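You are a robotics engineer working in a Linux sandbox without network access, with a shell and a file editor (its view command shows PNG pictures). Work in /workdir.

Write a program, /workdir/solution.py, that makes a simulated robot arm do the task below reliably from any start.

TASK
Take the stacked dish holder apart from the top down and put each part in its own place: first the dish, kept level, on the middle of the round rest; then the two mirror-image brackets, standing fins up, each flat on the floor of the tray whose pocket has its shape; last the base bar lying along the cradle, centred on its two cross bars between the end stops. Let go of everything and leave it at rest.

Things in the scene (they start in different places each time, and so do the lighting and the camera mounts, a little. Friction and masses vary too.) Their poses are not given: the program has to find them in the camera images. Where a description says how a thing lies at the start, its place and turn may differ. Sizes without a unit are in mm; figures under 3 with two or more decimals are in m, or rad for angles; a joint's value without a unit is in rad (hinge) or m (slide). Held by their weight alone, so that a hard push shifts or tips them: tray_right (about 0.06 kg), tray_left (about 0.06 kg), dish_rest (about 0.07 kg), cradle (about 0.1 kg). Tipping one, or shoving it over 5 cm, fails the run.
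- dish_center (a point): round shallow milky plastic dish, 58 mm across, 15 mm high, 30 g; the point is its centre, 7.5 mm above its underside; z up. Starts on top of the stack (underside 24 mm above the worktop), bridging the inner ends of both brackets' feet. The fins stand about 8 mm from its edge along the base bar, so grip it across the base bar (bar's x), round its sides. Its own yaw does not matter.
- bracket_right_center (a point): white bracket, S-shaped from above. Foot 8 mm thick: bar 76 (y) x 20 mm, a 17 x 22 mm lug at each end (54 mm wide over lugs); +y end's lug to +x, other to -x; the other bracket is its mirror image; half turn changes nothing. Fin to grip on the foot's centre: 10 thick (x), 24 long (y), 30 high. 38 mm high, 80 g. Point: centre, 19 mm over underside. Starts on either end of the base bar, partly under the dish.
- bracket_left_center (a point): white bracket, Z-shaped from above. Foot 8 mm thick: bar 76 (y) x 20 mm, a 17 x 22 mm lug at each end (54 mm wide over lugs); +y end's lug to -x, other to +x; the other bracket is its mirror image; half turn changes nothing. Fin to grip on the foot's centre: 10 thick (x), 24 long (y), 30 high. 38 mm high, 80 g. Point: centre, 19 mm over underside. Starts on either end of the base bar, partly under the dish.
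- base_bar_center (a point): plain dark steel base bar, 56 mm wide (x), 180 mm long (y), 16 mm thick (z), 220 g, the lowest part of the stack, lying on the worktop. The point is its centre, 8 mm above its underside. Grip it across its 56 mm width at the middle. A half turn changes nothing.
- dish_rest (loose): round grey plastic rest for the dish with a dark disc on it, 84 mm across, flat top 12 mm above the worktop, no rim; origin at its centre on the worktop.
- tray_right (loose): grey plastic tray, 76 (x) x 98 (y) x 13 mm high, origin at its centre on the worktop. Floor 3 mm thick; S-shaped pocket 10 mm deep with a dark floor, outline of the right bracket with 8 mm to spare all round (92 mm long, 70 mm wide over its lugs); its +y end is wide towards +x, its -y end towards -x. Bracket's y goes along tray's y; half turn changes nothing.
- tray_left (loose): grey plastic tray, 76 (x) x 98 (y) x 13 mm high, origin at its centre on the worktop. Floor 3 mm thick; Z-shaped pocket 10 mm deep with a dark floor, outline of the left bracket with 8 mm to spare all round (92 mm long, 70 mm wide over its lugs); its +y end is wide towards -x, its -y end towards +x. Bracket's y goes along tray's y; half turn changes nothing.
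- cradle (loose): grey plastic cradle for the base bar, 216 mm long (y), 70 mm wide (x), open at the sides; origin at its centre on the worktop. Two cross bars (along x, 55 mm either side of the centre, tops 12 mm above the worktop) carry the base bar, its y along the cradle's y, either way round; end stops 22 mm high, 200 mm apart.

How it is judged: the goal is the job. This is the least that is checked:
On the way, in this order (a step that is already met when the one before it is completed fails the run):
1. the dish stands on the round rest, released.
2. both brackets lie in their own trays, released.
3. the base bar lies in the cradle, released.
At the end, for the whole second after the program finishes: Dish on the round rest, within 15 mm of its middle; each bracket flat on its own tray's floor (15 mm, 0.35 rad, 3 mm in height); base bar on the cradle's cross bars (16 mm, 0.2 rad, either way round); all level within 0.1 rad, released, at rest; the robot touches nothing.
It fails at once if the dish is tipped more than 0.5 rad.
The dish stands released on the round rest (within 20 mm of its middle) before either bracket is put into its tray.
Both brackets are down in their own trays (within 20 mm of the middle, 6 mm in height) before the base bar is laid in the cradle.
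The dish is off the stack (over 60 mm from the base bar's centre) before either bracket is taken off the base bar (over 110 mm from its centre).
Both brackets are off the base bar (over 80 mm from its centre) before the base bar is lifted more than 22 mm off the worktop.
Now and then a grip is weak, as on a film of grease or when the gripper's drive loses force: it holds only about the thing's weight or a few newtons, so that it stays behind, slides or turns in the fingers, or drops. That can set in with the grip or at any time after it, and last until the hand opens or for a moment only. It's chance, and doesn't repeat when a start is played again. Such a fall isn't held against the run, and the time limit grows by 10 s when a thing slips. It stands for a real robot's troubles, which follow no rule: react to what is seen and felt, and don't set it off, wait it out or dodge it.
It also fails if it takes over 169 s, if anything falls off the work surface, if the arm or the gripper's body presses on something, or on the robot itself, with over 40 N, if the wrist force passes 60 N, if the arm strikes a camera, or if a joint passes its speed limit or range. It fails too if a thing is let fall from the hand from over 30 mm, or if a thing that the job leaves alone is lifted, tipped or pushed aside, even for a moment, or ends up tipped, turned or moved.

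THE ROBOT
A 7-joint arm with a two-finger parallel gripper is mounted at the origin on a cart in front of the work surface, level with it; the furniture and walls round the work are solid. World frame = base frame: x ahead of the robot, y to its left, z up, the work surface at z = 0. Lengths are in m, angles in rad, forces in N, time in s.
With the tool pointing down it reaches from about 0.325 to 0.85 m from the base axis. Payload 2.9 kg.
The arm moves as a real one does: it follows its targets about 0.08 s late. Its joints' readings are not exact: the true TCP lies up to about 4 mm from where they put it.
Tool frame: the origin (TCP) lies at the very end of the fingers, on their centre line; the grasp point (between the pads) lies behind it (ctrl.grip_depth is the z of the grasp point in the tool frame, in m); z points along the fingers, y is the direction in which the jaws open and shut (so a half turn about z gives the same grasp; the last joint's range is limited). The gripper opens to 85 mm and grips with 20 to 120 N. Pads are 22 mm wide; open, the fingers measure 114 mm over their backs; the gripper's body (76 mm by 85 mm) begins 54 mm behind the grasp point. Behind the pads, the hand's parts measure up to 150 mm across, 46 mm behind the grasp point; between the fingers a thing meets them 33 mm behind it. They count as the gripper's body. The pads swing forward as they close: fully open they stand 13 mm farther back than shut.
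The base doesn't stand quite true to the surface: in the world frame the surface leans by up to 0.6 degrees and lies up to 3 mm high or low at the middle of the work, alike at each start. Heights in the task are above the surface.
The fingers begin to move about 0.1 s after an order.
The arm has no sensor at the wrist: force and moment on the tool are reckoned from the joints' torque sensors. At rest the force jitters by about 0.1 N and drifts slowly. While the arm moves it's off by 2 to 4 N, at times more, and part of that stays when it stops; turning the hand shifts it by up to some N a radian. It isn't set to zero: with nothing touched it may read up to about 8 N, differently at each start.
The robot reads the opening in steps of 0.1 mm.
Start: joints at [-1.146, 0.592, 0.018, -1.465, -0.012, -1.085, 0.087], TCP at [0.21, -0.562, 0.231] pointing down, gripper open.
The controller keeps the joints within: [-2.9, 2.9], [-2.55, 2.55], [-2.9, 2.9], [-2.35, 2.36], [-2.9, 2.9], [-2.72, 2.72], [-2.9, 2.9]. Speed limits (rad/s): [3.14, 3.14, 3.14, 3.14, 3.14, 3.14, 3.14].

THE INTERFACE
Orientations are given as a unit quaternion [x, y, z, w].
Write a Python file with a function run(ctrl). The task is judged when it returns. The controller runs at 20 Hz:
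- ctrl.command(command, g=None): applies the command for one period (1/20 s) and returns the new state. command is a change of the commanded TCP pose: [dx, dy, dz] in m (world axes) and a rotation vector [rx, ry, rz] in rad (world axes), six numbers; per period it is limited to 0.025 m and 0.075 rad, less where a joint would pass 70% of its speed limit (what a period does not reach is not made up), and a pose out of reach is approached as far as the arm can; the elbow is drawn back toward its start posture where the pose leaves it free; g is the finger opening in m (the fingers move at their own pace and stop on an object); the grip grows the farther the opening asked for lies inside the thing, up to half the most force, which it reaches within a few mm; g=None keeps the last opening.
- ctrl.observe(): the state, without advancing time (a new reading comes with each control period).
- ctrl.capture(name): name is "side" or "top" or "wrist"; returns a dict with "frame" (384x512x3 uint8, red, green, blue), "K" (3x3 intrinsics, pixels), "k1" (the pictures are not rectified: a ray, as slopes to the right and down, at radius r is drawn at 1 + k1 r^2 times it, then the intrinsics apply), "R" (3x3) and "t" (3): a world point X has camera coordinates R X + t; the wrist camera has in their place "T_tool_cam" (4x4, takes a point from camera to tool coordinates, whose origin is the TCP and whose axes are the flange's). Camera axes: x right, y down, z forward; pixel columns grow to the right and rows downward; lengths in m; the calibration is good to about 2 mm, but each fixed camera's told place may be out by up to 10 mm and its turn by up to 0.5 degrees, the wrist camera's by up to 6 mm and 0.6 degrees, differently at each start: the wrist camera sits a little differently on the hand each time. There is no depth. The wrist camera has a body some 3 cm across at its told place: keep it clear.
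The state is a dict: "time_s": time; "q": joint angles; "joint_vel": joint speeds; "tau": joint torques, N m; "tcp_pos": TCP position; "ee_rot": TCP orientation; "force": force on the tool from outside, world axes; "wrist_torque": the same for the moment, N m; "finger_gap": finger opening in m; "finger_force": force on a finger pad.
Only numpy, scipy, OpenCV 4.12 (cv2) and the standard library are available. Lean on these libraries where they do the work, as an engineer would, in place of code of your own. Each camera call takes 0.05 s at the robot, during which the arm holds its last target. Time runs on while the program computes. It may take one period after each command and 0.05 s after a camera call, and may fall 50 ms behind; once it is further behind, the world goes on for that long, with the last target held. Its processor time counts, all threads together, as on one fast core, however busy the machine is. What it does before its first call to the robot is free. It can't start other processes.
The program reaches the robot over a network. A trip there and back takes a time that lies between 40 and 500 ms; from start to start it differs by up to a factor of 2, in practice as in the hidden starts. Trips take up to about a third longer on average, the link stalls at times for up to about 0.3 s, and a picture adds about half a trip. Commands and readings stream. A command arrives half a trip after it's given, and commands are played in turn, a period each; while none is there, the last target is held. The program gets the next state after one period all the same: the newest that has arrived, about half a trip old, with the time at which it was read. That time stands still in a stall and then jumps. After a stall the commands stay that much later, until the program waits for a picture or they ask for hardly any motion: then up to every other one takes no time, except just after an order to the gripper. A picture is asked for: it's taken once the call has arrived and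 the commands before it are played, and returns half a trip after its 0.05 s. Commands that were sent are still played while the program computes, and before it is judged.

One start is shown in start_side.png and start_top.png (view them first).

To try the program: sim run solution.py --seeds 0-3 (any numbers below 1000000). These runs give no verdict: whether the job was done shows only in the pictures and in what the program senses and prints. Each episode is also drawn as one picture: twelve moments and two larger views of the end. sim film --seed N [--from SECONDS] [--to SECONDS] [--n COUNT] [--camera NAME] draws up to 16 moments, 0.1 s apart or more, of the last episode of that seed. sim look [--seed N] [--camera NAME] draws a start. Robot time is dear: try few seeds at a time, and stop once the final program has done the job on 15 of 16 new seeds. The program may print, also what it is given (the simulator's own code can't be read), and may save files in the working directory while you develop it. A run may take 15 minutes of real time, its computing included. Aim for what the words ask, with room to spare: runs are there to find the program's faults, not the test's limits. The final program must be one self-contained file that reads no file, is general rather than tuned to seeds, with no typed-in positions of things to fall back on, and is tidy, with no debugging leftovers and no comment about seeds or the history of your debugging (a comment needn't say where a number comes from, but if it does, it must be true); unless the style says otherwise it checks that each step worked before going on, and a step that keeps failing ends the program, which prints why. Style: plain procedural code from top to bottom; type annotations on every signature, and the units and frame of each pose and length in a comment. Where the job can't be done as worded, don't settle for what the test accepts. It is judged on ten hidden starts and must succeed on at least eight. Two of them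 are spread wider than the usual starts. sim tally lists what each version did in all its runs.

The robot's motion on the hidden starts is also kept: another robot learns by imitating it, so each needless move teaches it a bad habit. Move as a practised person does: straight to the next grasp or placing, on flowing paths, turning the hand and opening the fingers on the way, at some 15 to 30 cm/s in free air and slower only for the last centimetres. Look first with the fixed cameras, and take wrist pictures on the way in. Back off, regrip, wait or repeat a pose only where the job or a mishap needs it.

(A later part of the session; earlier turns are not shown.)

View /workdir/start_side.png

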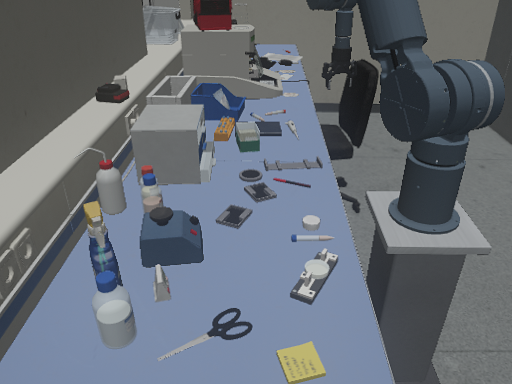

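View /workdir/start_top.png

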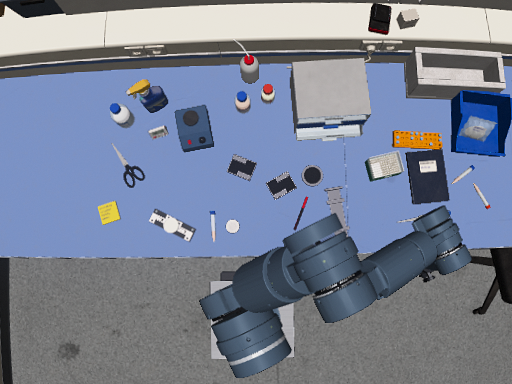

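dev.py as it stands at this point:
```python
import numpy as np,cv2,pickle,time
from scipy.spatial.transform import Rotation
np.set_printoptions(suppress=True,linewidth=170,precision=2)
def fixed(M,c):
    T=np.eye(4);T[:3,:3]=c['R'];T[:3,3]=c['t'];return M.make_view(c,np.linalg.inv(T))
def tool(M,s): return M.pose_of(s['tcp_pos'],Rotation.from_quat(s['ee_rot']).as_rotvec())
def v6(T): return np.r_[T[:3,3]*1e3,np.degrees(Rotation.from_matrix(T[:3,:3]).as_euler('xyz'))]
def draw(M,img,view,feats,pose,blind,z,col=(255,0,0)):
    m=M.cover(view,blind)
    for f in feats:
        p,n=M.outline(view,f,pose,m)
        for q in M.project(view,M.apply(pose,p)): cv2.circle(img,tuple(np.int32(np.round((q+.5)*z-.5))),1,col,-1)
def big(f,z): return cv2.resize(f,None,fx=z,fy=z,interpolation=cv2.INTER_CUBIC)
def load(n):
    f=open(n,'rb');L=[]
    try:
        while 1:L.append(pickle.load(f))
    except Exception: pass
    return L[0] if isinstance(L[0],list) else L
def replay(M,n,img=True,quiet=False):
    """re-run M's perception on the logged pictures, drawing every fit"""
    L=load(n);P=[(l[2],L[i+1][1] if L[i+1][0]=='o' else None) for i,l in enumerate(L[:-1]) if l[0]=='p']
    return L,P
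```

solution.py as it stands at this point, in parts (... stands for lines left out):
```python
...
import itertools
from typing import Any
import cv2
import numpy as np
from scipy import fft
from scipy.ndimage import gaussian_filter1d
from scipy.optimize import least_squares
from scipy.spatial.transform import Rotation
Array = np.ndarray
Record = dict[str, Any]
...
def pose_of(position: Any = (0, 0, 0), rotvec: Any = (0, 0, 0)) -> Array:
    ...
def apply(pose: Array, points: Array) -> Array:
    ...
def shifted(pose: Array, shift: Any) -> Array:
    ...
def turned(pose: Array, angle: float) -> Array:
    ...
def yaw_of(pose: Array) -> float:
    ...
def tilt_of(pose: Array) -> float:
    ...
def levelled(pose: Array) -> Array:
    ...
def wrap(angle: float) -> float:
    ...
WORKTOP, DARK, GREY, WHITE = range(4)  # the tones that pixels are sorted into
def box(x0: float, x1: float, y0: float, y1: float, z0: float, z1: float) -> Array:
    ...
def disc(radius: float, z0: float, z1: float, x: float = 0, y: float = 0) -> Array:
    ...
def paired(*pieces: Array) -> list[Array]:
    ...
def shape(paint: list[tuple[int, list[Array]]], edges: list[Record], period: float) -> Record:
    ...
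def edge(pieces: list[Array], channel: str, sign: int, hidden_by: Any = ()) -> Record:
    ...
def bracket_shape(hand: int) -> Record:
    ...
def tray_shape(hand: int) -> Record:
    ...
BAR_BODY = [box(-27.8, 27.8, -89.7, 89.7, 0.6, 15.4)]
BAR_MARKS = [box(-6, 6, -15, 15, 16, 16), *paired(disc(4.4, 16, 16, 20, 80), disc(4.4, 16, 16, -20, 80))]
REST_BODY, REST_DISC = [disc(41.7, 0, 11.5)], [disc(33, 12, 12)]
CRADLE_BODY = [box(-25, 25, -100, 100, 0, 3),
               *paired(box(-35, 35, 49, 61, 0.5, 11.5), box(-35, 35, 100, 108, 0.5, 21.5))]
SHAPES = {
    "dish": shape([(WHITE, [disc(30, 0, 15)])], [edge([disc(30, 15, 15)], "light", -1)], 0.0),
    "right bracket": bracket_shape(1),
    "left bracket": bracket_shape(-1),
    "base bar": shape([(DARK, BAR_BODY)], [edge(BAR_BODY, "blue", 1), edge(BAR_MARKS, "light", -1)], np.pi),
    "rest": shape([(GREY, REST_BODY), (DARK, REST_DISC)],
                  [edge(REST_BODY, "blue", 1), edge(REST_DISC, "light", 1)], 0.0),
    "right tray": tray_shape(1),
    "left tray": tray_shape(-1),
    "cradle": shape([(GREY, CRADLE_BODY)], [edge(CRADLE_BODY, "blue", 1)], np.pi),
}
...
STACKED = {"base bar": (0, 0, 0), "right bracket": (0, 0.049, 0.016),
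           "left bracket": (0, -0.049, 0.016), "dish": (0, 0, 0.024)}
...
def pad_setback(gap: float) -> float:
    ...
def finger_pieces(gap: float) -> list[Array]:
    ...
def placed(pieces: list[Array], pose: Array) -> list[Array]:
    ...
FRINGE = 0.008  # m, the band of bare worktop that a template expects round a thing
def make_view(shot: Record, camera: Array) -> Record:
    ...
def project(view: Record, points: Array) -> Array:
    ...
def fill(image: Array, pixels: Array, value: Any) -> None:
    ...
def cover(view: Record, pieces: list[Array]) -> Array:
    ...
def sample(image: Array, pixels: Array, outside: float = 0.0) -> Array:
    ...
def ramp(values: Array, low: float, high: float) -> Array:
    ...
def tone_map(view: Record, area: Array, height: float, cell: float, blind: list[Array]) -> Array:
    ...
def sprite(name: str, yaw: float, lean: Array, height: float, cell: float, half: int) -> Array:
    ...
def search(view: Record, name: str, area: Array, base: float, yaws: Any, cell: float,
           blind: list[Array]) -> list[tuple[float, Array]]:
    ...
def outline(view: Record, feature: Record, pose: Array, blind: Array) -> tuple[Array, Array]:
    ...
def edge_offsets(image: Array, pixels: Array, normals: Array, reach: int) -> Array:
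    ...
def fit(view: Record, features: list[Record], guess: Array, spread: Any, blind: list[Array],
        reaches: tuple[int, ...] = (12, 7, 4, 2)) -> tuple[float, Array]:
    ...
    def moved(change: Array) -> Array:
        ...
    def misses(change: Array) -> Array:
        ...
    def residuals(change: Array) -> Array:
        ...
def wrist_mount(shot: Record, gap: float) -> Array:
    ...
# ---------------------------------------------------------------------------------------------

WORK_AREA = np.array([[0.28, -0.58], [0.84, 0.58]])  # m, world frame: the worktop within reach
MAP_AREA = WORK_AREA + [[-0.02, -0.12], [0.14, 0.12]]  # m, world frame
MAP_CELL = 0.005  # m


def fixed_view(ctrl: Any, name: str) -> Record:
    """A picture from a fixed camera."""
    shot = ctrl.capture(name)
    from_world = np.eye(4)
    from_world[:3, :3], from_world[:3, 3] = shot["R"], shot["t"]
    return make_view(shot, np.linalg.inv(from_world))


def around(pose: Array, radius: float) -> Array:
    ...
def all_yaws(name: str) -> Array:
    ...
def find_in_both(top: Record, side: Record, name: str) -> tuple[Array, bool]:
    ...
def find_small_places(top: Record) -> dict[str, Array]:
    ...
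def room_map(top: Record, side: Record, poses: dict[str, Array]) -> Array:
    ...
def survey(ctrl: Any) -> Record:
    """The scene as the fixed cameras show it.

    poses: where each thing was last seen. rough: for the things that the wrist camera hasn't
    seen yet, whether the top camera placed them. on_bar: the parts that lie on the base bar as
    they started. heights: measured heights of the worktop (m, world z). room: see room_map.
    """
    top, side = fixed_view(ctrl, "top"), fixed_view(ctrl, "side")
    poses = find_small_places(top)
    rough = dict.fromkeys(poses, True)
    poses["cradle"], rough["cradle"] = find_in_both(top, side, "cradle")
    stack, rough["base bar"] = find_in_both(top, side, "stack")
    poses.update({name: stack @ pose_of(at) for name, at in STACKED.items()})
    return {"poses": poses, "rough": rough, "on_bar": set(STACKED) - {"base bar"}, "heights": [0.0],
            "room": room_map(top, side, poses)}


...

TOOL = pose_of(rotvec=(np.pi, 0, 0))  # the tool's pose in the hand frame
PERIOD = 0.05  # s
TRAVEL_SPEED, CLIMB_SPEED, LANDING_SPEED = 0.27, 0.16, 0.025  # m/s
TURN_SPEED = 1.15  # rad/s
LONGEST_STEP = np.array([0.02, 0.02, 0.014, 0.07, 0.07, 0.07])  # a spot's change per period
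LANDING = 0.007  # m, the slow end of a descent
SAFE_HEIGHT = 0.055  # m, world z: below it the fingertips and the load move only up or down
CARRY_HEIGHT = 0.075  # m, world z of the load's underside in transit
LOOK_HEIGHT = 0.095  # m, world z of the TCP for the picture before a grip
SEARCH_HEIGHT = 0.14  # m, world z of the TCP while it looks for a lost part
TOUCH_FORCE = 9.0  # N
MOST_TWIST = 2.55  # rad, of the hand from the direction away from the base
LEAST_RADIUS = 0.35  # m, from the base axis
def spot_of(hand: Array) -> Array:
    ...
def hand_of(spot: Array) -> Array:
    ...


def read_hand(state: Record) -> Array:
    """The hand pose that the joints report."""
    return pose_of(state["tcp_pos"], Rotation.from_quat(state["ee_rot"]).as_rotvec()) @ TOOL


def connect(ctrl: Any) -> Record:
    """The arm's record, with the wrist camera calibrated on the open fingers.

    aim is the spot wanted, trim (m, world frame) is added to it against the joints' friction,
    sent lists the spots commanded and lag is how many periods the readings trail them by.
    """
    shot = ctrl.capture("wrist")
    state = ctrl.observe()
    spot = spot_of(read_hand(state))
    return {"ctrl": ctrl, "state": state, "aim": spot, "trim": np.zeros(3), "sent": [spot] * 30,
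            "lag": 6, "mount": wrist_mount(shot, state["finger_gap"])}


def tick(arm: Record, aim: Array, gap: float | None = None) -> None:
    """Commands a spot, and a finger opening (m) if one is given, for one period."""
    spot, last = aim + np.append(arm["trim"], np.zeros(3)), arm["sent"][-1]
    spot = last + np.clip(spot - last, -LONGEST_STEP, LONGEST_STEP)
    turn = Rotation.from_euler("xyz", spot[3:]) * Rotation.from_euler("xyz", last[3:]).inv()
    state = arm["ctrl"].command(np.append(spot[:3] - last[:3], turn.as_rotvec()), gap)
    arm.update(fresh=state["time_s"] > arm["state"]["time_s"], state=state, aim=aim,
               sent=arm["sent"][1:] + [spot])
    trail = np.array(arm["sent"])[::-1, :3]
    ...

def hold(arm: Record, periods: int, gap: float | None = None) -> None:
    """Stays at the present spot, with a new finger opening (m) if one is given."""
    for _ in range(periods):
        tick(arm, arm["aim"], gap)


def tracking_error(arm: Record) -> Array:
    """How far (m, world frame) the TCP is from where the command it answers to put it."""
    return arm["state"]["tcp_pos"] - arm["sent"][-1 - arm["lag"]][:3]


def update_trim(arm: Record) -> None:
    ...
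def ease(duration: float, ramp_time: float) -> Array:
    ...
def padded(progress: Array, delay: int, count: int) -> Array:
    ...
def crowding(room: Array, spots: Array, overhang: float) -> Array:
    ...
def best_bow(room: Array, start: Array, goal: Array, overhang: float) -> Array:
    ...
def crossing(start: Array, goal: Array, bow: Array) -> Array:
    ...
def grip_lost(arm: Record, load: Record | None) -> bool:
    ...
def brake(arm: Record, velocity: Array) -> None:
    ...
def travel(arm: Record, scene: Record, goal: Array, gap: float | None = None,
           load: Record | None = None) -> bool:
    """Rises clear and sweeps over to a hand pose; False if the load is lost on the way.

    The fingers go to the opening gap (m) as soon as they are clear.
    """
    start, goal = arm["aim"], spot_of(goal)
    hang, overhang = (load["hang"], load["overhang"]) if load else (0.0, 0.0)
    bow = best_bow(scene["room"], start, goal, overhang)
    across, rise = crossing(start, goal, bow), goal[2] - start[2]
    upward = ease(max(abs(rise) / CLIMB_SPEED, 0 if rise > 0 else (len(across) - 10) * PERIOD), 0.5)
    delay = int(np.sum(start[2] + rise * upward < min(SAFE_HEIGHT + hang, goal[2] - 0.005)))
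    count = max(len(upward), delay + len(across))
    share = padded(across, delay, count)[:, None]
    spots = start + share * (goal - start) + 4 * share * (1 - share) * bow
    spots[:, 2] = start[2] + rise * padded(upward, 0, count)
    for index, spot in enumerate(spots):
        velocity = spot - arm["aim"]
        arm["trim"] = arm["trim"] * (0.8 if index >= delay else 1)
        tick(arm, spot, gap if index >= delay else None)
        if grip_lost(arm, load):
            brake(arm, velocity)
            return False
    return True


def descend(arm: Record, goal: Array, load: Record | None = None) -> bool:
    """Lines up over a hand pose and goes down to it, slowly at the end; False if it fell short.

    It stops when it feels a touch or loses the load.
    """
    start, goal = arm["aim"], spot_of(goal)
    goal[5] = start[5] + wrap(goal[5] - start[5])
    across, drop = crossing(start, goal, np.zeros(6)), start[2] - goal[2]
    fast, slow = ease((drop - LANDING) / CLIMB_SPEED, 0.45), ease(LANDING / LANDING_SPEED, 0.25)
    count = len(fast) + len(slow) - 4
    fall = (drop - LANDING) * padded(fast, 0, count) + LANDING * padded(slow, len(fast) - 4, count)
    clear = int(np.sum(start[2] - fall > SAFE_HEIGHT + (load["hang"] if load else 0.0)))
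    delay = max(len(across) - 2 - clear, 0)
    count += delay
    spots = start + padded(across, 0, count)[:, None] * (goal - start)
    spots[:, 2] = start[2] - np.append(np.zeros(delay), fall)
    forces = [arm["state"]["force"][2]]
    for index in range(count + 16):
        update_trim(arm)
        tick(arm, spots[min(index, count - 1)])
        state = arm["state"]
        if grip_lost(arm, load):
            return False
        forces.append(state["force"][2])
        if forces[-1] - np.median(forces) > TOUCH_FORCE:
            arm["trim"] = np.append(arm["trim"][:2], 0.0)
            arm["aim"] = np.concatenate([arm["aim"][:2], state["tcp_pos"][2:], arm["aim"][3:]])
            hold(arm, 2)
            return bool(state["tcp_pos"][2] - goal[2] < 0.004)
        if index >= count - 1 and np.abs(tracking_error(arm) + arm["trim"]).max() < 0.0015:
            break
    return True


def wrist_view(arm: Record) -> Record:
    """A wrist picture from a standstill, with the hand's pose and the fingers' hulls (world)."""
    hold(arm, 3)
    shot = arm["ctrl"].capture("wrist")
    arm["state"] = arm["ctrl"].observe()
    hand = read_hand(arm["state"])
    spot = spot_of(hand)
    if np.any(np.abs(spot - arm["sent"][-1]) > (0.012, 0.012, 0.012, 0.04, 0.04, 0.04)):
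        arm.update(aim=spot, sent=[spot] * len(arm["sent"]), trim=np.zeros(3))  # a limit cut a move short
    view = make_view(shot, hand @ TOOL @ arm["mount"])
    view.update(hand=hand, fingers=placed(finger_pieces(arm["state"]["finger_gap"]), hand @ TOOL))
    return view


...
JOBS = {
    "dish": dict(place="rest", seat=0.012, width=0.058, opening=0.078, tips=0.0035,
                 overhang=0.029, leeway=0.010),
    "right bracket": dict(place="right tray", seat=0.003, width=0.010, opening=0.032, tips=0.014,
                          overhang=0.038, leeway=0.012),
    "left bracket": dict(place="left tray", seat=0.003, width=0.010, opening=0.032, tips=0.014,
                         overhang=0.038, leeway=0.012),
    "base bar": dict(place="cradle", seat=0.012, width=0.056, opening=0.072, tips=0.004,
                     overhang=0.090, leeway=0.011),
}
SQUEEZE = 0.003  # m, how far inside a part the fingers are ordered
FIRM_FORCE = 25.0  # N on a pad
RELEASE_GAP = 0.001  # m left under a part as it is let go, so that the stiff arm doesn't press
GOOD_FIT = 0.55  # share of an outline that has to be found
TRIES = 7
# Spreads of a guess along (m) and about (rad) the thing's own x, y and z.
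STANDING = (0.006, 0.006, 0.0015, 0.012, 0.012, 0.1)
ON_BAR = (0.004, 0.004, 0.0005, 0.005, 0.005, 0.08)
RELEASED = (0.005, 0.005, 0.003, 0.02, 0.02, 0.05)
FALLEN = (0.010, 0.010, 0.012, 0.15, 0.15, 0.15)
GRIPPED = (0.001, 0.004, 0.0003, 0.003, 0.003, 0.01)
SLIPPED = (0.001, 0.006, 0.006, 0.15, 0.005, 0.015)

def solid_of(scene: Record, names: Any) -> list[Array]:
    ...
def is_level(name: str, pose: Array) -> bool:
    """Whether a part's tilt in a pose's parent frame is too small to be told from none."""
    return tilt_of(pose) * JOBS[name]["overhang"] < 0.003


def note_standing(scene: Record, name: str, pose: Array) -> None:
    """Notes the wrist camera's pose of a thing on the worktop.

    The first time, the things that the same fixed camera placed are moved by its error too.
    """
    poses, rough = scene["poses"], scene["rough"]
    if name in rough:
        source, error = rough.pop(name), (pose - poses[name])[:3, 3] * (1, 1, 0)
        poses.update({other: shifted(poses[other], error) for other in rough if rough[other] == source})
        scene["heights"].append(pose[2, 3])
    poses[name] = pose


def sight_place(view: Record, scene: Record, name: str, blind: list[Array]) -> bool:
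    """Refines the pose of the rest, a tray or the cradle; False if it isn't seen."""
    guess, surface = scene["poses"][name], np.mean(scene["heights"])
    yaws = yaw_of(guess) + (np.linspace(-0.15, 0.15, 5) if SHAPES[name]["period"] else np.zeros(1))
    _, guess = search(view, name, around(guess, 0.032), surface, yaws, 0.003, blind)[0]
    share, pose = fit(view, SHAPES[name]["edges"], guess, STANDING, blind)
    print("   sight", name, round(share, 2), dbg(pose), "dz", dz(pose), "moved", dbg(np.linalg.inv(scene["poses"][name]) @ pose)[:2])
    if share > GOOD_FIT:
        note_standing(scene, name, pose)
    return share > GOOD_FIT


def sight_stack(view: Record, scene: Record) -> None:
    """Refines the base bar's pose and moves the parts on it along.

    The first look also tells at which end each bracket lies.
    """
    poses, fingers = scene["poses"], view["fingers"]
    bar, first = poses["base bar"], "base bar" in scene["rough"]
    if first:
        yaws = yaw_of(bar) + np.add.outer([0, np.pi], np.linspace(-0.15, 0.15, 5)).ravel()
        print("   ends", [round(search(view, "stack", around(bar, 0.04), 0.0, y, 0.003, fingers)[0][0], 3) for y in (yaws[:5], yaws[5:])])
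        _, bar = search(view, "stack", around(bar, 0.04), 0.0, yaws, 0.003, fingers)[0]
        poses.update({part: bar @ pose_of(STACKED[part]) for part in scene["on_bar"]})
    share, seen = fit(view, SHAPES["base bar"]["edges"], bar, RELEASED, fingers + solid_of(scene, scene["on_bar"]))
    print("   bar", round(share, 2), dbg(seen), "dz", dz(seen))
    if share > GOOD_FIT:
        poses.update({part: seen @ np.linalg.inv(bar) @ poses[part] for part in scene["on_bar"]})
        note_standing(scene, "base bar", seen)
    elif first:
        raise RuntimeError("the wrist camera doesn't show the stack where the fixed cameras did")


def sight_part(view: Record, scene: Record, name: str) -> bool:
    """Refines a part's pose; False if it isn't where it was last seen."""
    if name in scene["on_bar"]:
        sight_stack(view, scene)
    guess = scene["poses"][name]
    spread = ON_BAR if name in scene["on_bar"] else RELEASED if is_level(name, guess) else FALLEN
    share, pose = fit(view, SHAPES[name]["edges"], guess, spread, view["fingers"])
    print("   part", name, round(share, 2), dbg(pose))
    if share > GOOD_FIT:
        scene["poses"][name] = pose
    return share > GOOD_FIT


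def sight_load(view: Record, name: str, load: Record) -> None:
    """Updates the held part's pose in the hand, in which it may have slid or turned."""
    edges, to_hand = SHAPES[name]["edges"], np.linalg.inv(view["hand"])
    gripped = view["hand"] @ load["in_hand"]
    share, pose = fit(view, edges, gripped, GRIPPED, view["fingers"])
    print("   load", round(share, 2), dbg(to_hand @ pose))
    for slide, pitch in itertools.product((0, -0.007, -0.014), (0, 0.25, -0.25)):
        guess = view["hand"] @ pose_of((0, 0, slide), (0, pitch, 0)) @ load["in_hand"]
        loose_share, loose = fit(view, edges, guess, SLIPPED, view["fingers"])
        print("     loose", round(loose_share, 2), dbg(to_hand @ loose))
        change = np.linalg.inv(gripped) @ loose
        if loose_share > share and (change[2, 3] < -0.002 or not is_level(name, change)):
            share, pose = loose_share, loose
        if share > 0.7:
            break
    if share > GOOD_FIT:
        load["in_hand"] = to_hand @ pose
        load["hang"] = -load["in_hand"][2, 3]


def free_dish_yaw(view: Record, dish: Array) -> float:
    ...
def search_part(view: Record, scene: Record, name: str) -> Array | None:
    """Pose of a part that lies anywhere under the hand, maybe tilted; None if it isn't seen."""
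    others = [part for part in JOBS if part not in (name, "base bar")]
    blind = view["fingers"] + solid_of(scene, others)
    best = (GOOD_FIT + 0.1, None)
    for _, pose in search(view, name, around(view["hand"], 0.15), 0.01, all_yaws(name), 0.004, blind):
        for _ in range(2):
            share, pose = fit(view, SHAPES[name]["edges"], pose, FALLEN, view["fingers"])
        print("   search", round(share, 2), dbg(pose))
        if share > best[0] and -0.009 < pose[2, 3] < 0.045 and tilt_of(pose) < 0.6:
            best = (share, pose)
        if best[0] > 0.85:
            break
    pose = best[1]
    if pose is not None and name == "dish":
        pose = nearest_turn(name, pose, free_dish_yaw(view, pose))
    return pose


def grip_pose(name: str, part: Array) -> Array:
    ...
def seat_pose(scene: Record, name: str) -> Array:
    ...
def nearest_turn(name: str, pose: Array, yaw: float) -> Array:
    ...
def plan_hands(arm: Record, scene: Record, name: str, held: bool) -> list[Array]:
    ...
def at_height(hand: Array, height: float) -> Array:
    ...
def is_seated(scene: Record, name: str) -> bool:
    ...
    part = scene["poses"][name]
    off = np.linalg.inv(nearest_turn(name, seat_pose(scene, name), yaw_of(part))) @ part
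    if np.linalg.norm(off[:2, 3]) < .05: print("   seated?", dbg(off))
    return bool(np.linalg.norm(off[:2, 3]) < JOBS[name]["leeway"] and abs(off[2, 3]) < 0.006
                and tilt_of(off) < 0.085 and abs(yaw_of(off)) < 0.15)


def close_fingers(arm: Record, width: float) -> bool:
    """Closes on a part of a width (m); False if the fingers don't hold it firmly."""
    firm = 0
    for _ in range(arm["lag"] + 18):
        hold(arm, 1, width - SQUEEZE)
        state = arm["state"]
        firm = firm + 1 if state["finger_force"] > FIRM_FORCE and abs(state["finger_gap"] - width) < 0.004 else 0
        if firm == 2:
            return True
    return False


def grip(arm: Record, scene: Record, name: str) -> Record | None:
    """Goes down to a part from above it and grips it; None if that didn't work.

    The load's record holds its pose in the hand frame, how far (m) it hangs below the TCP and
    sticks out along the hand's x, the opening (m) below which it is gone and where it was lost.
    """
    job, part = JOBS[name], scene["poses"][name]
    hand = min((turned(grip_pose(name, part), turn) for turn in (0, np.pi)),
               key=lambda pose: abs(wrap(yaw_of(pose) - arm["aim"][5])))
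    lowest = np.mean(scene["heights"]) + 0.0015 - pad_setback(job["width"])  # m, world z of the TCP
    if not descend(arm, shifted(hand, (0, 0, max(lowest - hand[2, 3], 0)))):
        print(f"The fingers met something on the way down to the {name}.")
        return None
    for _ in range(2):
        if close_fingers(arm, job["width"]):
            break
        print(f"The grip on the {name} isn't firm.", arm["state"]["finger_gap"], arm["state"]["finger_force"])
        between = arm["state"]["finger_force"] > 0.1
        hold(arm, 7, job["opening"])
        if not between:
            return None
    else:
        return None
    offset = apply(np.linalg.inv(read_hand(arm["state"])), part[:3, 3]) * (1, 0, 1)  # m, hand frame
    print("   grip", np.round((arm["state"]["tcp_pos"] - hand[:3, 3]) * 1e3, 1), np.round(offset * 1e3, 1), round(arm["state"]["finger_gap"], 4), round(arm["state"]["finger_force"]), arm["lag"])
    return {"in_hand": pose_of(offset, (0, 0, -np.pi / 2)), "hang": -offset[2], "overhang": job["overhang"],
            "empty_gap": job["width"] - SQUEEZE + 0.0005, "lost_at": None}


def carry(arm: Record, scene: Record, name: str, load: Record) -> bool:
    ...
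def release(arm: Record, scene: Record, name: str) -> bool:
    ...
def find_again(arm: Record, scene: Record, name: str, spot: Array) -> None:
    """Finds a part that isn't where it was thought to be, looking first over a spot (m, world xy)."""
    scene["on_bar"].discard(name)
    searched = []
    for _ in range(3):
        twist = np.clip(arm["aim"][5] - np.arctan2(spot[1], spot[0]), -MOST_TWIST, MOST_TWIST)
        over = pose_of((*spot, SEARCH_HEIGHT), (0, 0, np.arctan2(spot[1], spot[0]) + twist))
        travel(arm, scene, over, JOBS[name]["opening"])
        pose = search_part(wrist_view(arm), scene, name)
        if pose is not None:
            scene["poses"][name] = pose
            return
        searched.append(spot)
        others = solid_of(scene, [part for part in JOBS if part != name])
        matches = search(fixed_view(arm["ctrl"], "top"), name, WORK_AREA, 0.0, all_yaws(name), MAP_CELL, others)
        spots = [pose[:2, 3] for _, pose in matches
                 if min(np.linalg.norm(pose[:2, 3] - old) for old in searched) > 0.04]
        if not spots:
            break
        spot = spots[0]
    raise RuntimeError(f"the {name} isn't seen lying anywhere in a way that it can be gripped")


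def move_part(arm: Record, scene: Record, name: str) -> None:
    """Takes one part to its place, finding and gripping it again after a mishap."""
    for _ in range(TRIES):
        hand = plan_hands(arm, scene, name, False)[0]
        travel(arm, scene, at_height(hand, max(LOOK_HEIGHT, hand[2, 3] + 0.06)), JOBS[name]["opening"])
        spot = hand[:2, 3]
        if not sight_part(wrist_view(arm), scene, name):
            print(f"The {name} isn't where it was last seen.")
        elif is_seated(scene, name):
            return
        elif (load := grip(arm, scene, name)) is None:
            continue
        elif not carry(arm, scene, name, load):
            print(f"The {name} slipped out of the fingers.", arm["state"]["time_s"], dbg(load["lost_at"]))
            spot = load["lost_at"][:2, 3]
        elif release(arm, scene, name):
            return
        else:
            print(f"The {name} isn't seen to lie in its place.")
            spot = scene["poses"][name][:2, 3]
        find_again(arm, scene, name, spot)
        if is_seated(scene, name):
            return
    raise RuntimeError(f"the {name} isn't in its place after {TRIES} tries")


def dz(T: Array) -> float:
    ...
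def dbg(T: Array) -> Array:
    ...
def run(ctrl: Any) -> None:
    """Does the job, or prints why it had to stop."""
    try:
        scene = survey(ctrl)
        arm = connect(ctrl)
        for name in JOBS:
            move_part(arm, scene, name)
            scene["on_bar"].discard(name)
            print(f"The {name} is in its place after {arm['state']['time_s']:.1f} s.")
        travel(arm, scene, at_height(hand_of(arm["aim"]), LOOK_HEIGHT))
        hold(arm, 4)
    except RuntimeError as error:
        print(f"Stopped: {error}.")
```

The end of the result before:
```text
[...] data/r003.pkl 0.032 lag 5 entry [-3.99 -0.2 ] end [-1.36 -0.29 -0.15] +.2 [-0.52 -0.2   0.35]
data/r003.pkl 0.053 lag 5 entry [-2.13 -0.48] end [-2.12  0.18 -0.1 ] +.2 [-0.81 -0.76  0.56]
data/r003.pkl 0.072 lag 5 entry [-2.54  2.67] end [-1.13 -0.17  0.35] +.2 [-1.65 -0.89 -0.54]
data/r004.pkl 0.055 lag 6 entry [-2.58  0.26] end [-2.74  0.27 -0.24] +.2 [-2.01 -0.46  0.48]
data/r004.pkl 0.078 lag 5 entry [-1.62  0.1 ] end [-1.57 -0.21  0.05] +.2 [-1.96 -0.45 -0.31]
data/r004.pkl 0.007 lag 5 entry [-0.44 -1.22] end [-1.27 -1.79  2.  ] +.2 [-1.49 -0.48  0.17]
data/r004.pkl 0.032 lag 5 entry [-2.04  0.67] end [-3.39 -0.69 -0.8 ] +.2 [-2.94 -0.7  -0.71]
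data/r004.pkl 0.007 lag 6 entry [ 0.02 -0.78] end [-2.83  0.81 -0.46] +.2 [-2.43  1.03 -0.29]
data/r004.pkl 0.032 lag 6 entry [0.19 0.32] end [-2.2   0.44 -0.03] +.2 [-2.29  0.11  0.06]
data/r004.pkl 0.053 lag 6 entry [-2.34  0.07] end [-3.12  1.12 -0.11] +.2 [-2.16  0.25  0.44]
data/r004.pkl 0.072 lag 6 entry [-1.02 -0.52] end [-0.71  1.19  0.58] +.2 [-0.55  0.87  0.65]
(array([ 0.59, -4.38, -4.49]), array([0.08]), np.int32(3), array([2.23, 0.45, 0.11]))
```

```bash
cd /workdir; cat > ed.py <<'E'
s=open('solution.py').read()
def rep(a,b):
    global s
    assert s.count(a)>=1,a
    s=s.replace(a,b)
def cut(a,b,new):
    global s
    i=s.index(a);j=s.index(b,i);s=s[:i]+new+s[j:]
def save(): open('solution.py','w').write(s)
E
python3 - <<'E'
exec(open('ed.py').read())
cut("def connect","def hold",'''def connect(ctrl: Any) -> Record:
    """The arm's record: its state, the spot last commanded, the wrist camera's pose (tool frame)."""
    shot = ctrl.capture("wrist")
    state = ctrl.observe()
    return {"ctrl": ctrl, "state": state, "aim": spot_of(read_hand(state)),
            "mount": wrist_mount(shot, state["finger_gap"])}


def tick(arm: Record, spot: Array, gap: float | None = None) -> None:
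    """Commands a spot, and a finger opening (m) if one is given, for one period."""
    last = arm["aim"]
    spot = last + np.clip(spot - last, -LONGEST_STEP, LONGEST_STEP)
    turn = Rotation.from_euler("xyz", spot[3:]) * Rotation.from_euler("xyz", last[3:]).inv()
    arm.update(aim=spot, state=arm["ctrl"].command(np.append(spot[:3] - last[:3], turn.as_rotvec()), gap))


''')
cut("def tracking_error","def ease","")
rep('''        arm["trim"] = arm["trim"] * (0.8 if index >= delay else 1)
''','')
rep('''    goal[5] = start[5] + wrap(goal[5] - start[5])
''','''    goal[5] = start[5] + wrap(goal[5] - start[5])
    goal[:2] *= 1 + INWARD_DRAG / np.linalg.norm(goal[:2])
''')
cut('''    for index in range(count + 16):''','def wrist_view','''    for spot in spots:
        tick(arm, spot)
        if grip_lost(arm, load):
            return False
        height = arm["state"]["tcp_pos"][2]
        forces.append(arm["state"]["force"][2])
        if forces[-1] - np.median(forces) > TOUCH_FORCE:
            eased = np.concatenate([spot[:2], [height + 0.001], spot[3:]])
            while arm["aim"][2] < eased[2] - 1e-6:
                tick(arm, eased)
            return bool(height - goal[2] < 0.003)
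    return True


''')
cut('''    if np.any(np.abs(spot - arm["sent"]''','''    view = make_view(shot, hand''','''    if np.any(np.abs(spot - arm["aim"]) > (0.012, 0.012, 0.012, 0.04, 0.04, 0.04)):
        arm["aim"] = spot  # a joint's limit cut a move short
''')
rep("SAFE_HEIGHT =","INWARD_DRAG = 0.0018  # m, by which the joints' friction holds a descending hand nearer the base\nSAFE_HEIGHT =")
cut("def close_fingers","def grip(",'''def close_fingers(arm: Record, width: float) -> Array | None:
    """Closes on a part of a width (m): the hand's pose as the pads met it, None if it isn't firm.

    The pads swing forward as they squeeze, so the hand eases up to keep them from pressing the
    part into what it lies on.
    """
    start, met, closed = arm["aim"], None, 0
    for share in padded(ease(0.35, 0.4), 0, 36):
        before = arm["state"]["time_s"]
        tick(arm, start + (0, 0, TAKE_UP * share, 0, 0, 0), width - SQUEEZE)
        state = arm["state"]
        if state["time_s"] > before and state["finger_gap"] < width + 0.002:
            met, closed = read_hand(state) if met is None else met, closed + 1
            if closed >= 2 and state["finger_force"] > FIRM_FORCE:
                return met
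            if closed >= 6:
                break
    return None


''')
cut('''    for _ in range(2):
        if close_fingers''','''    print("   grip"''','''    met = close_fingers(arm, job["width"])
    if met is None:
        print(f"The grip on the {name} isn't firm.", arm["state"]["finger_gap"], arm["state"]["finger_force"])
        hold(arm, 6, job["opening"])
        return None
    offset = apply(np.linalg.inv(met), part[:3, 3]) * (1, 0, 1)  # m, hand frame; the jaws centre it
''')
rep('np.round((arm["state"]["tcp_pos"] - hand[:3, 3]) * 1e3, 1)','np.round((met - hand)[:3, 3] * 1e3, 1)')
rep(', arm["lag"])',')')
rep("RELEASE_GAP = 0.001 ","TAKE_UP = 0.006  # m, how far the hand rises while the fingers close\nRELEASE_GAP = 0.002 ")
# worktop plane
rep('''def fixed_view''','''def worktop_height(pose: Array) -> float:
    """Height (m, world z) of the worktop under a pose.

    The base leans alike at each start; the plane is from touching the worktop with the fingertips.
    """
    return 0.0006 - 0.0044 * pose[0, 3] - 0.0045 * pose[1, 3]


def fixed_view''')
rep(''' heights: measured heights of the worktop (m, world z). room''',''' room''')
rep('''"heights": [0.0],
            ''','''
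            ''')
rep('''- {"base bar"}, \n''','''- {"base bar"},\n''')
rep('''        scene["heights"].append(pose[2, 3])\n''','')
rep('''guess, surface = scene["poses"][name], np.mean(scene["heights"])''','''guess = scene["poses"][name]''')
rep("around(guess, 0.032), surface,","around(guess, 0.032), worktop_height(guess),")
rep('''lowest = np.mean(scene["heights"]) + 0.0015''','''lowest = worktop_height(hand) + 0.003''')
rep("STANDING = (0.006, 0.006, 0.0015,","STANDING = (0.006, 0.006, 0.001,")
rep('''around(bar, 0.04), 0.0, yaws''','''around(bar, 0.04), worktop_height(bar), yaws''')
rep('''bar, RELEASED, fingers + solid''','''bar, STANDING, fingers + solid''')
rep('''["overhang"] < 0.003''','''["overhang"] < 0.004''')
rep("        if share > 0.7:\n","        if share > GOOD_FIT + 0.1:\n")
rep('''            spot = load["lost_at"][:2, 3]
''','''            scene["on_bar"].discard(name)
            if np.linalg.norm(load["lost_at"][:2, 3] - spot) < 0.02:  # it stayed behind
                continue
            spot = load["lost_at"][:2, 3]
''')
save()
E
cat > rp.py <<'E'
from dev import *
import sys, solution as M
class C:
    def __init__(s,n):
        s.P=replay(M,n)[1];s.i=0;s.s=dict(s.P[2][1]);s.hold=0
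    def capture(s,n):
        c,o=s.P[s.i];s.i+=1
        if o is not None:s.s=dict(o)
        return c
    def observe(s):return s.s
    def command(s,c,g=None):
        t=dict(s.s);t['time_s']+=.05;t['tcp_pos']=t['tcp_pos']+c[:3];t['ee_rot']=(Rotation.from_rotvec(c[3:])*Rotation.from_quat(t['ee_rot'])).as_quat()
        if g is not None:
            cl=min(abs(g-x) for x in(.055,.007,.053))<1e-6;t['finger_gap']=g+.0015*cl;t['finger_force']=60*cl
        s.s=t;return t
if __name__=='__main__':
  for n in sys.argv[1:]:
    print(n);M.run(C(n))
E
python3 rp.py data/r001.pkl data/r003.pkl data/r004.pkl | grep -E "data|sight|bar |Stop"
cat > t13.py <<'E'
from rp import *
ims=[];f0=M.fit
def f(v,feat,g,sp,b,*a):
    r=f0(v,feat,g,sp,b,*a)
    if feat is M.SHAPES['cradle']['edges']:
        im=big(c.P[c.i-1][0]['frame'],4);draw(M,im,v,feat,r[1],b,4);u=int(M.project(v,r[1][:3,3])[0]*4);u=np.clip(u,400,1648);ims.append(im[:1300,u-400:u+400])
    return r
M.fit=f
for n in (2+1,4):
    c=C(f'data/r00{n}.pkl');M.run(c)
cv2.imwrite('m.png',np.hstack(ims)[...,::-1])
E
python3 t13.py >/dev/null
```

View /workdir/m.png

```text
data/r001.pkl
   bar 1.0 [473.2, 283.5, -2.5, 0.3, 0.1, 134.9] dz 0.2
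   sight rest 1.0 [524.2, 181.6, -3.1, -0.1, 0.1, -0.3] dz -0.6 moved [4.0, 2.2]
   bar 1.0 [473.2, 283.5, -2.8, 0.3, 0.1, 134.9] dz -0.1
   sight right tray 1.0 [530.0, -157.4, -1.9, -0.0, 0.0, -0.2] dz -1.1 moved [1.8, -3.0]
   bar 1.0 [473.8, 282.6, -2.9, 0.4, 0.0, 134.9] dz -0.2
   sight left tray 1.0 [426.5, 35.0, -1.7, 0.0, -0.0, 171.5] dz -0.4 moved [-0.4, -0.4]
   part base bar 1.0 [473.1, 283.6, -3.7, 0.6, -0.1, 135.0]
   sight cradle 0.62 [434.4, -316.6, -0.7, -0.1, -0.3, 78.9] dz -1.2 moved [-2.5, 5.3]
The base bar is in its place after 39.5 s.
data/r003.pkl
   bar 0.99 [478.8, -237.8, -0.1, 0.1, 0.0, 76.3] dz 0.0
   sight rest 1.0 [472.1, 65.7, -2.2, 0.0, 0.1, -0.1] dz -0.6 moved [-3.6, -1.5]
   bar 0.99 [478.6, -237.6, -0.7, 0.1, 0.0, 76.5] dz -0.5
   sight right tray 1.0 [529.7, -46.5, -2.4, 0.0, 0.0, 22.1] dz -1.1 moved [1.4, -0.7]
   bar 0.99 [478.9, -235.0, -1.5, 0.0, 0.0, 76.4] dz -1.3
   sight left tray 1.0 [678.0, -9.4, -3.0, 0.0, -0.0, 152.8] dz -0.8 moved [-1.7, 2.4]
   part base bar 0.99 [479.1, -236.5, -1.2, 0.3, -0.1, 76.7]
   sight cradle 0.81 [406.1, 332.4, -3.1, 0.1, 0.3, 78.4] dz -0.4 moved [3.5, 1.5]
The base bar is in its place after 38.8 s.
data/r004.pkl
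   bar 0.99 [369.0, -360.3, 0.1, -0.0, -0.0, -177.9] dz -0.8
   sight rest 1.0 [430.1, 97.8, -2.0, 0.0, 0.0, 0.1] dz -0.4 moved [-1.9, -3.0]
   bar 0.99 [370.6, -360.6, 0.0, -0.1, -0.0, -177.8] dz -0.9
   sight right tray 1.0 [604.9, 64.1, -2.9, 0.0, 0.0, 9.9] dz -0.7 moved [-0.8, 2.5]
   bar 1.0 [369.1, -361.7, -0.8, 0.0, -0.0, -177.9] dz -1.8
   sight left tray 1.0 [505.7, -144.3, -1.6, 0.0, 0.0, 21.0] dz -0.8 moved [4.3, -2.0]
   part base bar 0.99 [370.6, -359.8, -0.4, -0.2, -0.1, -177.7]
   sight cradle 0.74 [413.1, 388.7, -3.6, 0.1, 0.3, 74.2] dz -0.5 moved [-4.9, 6.5]
The base bar is in its place after 42.1 s.
```

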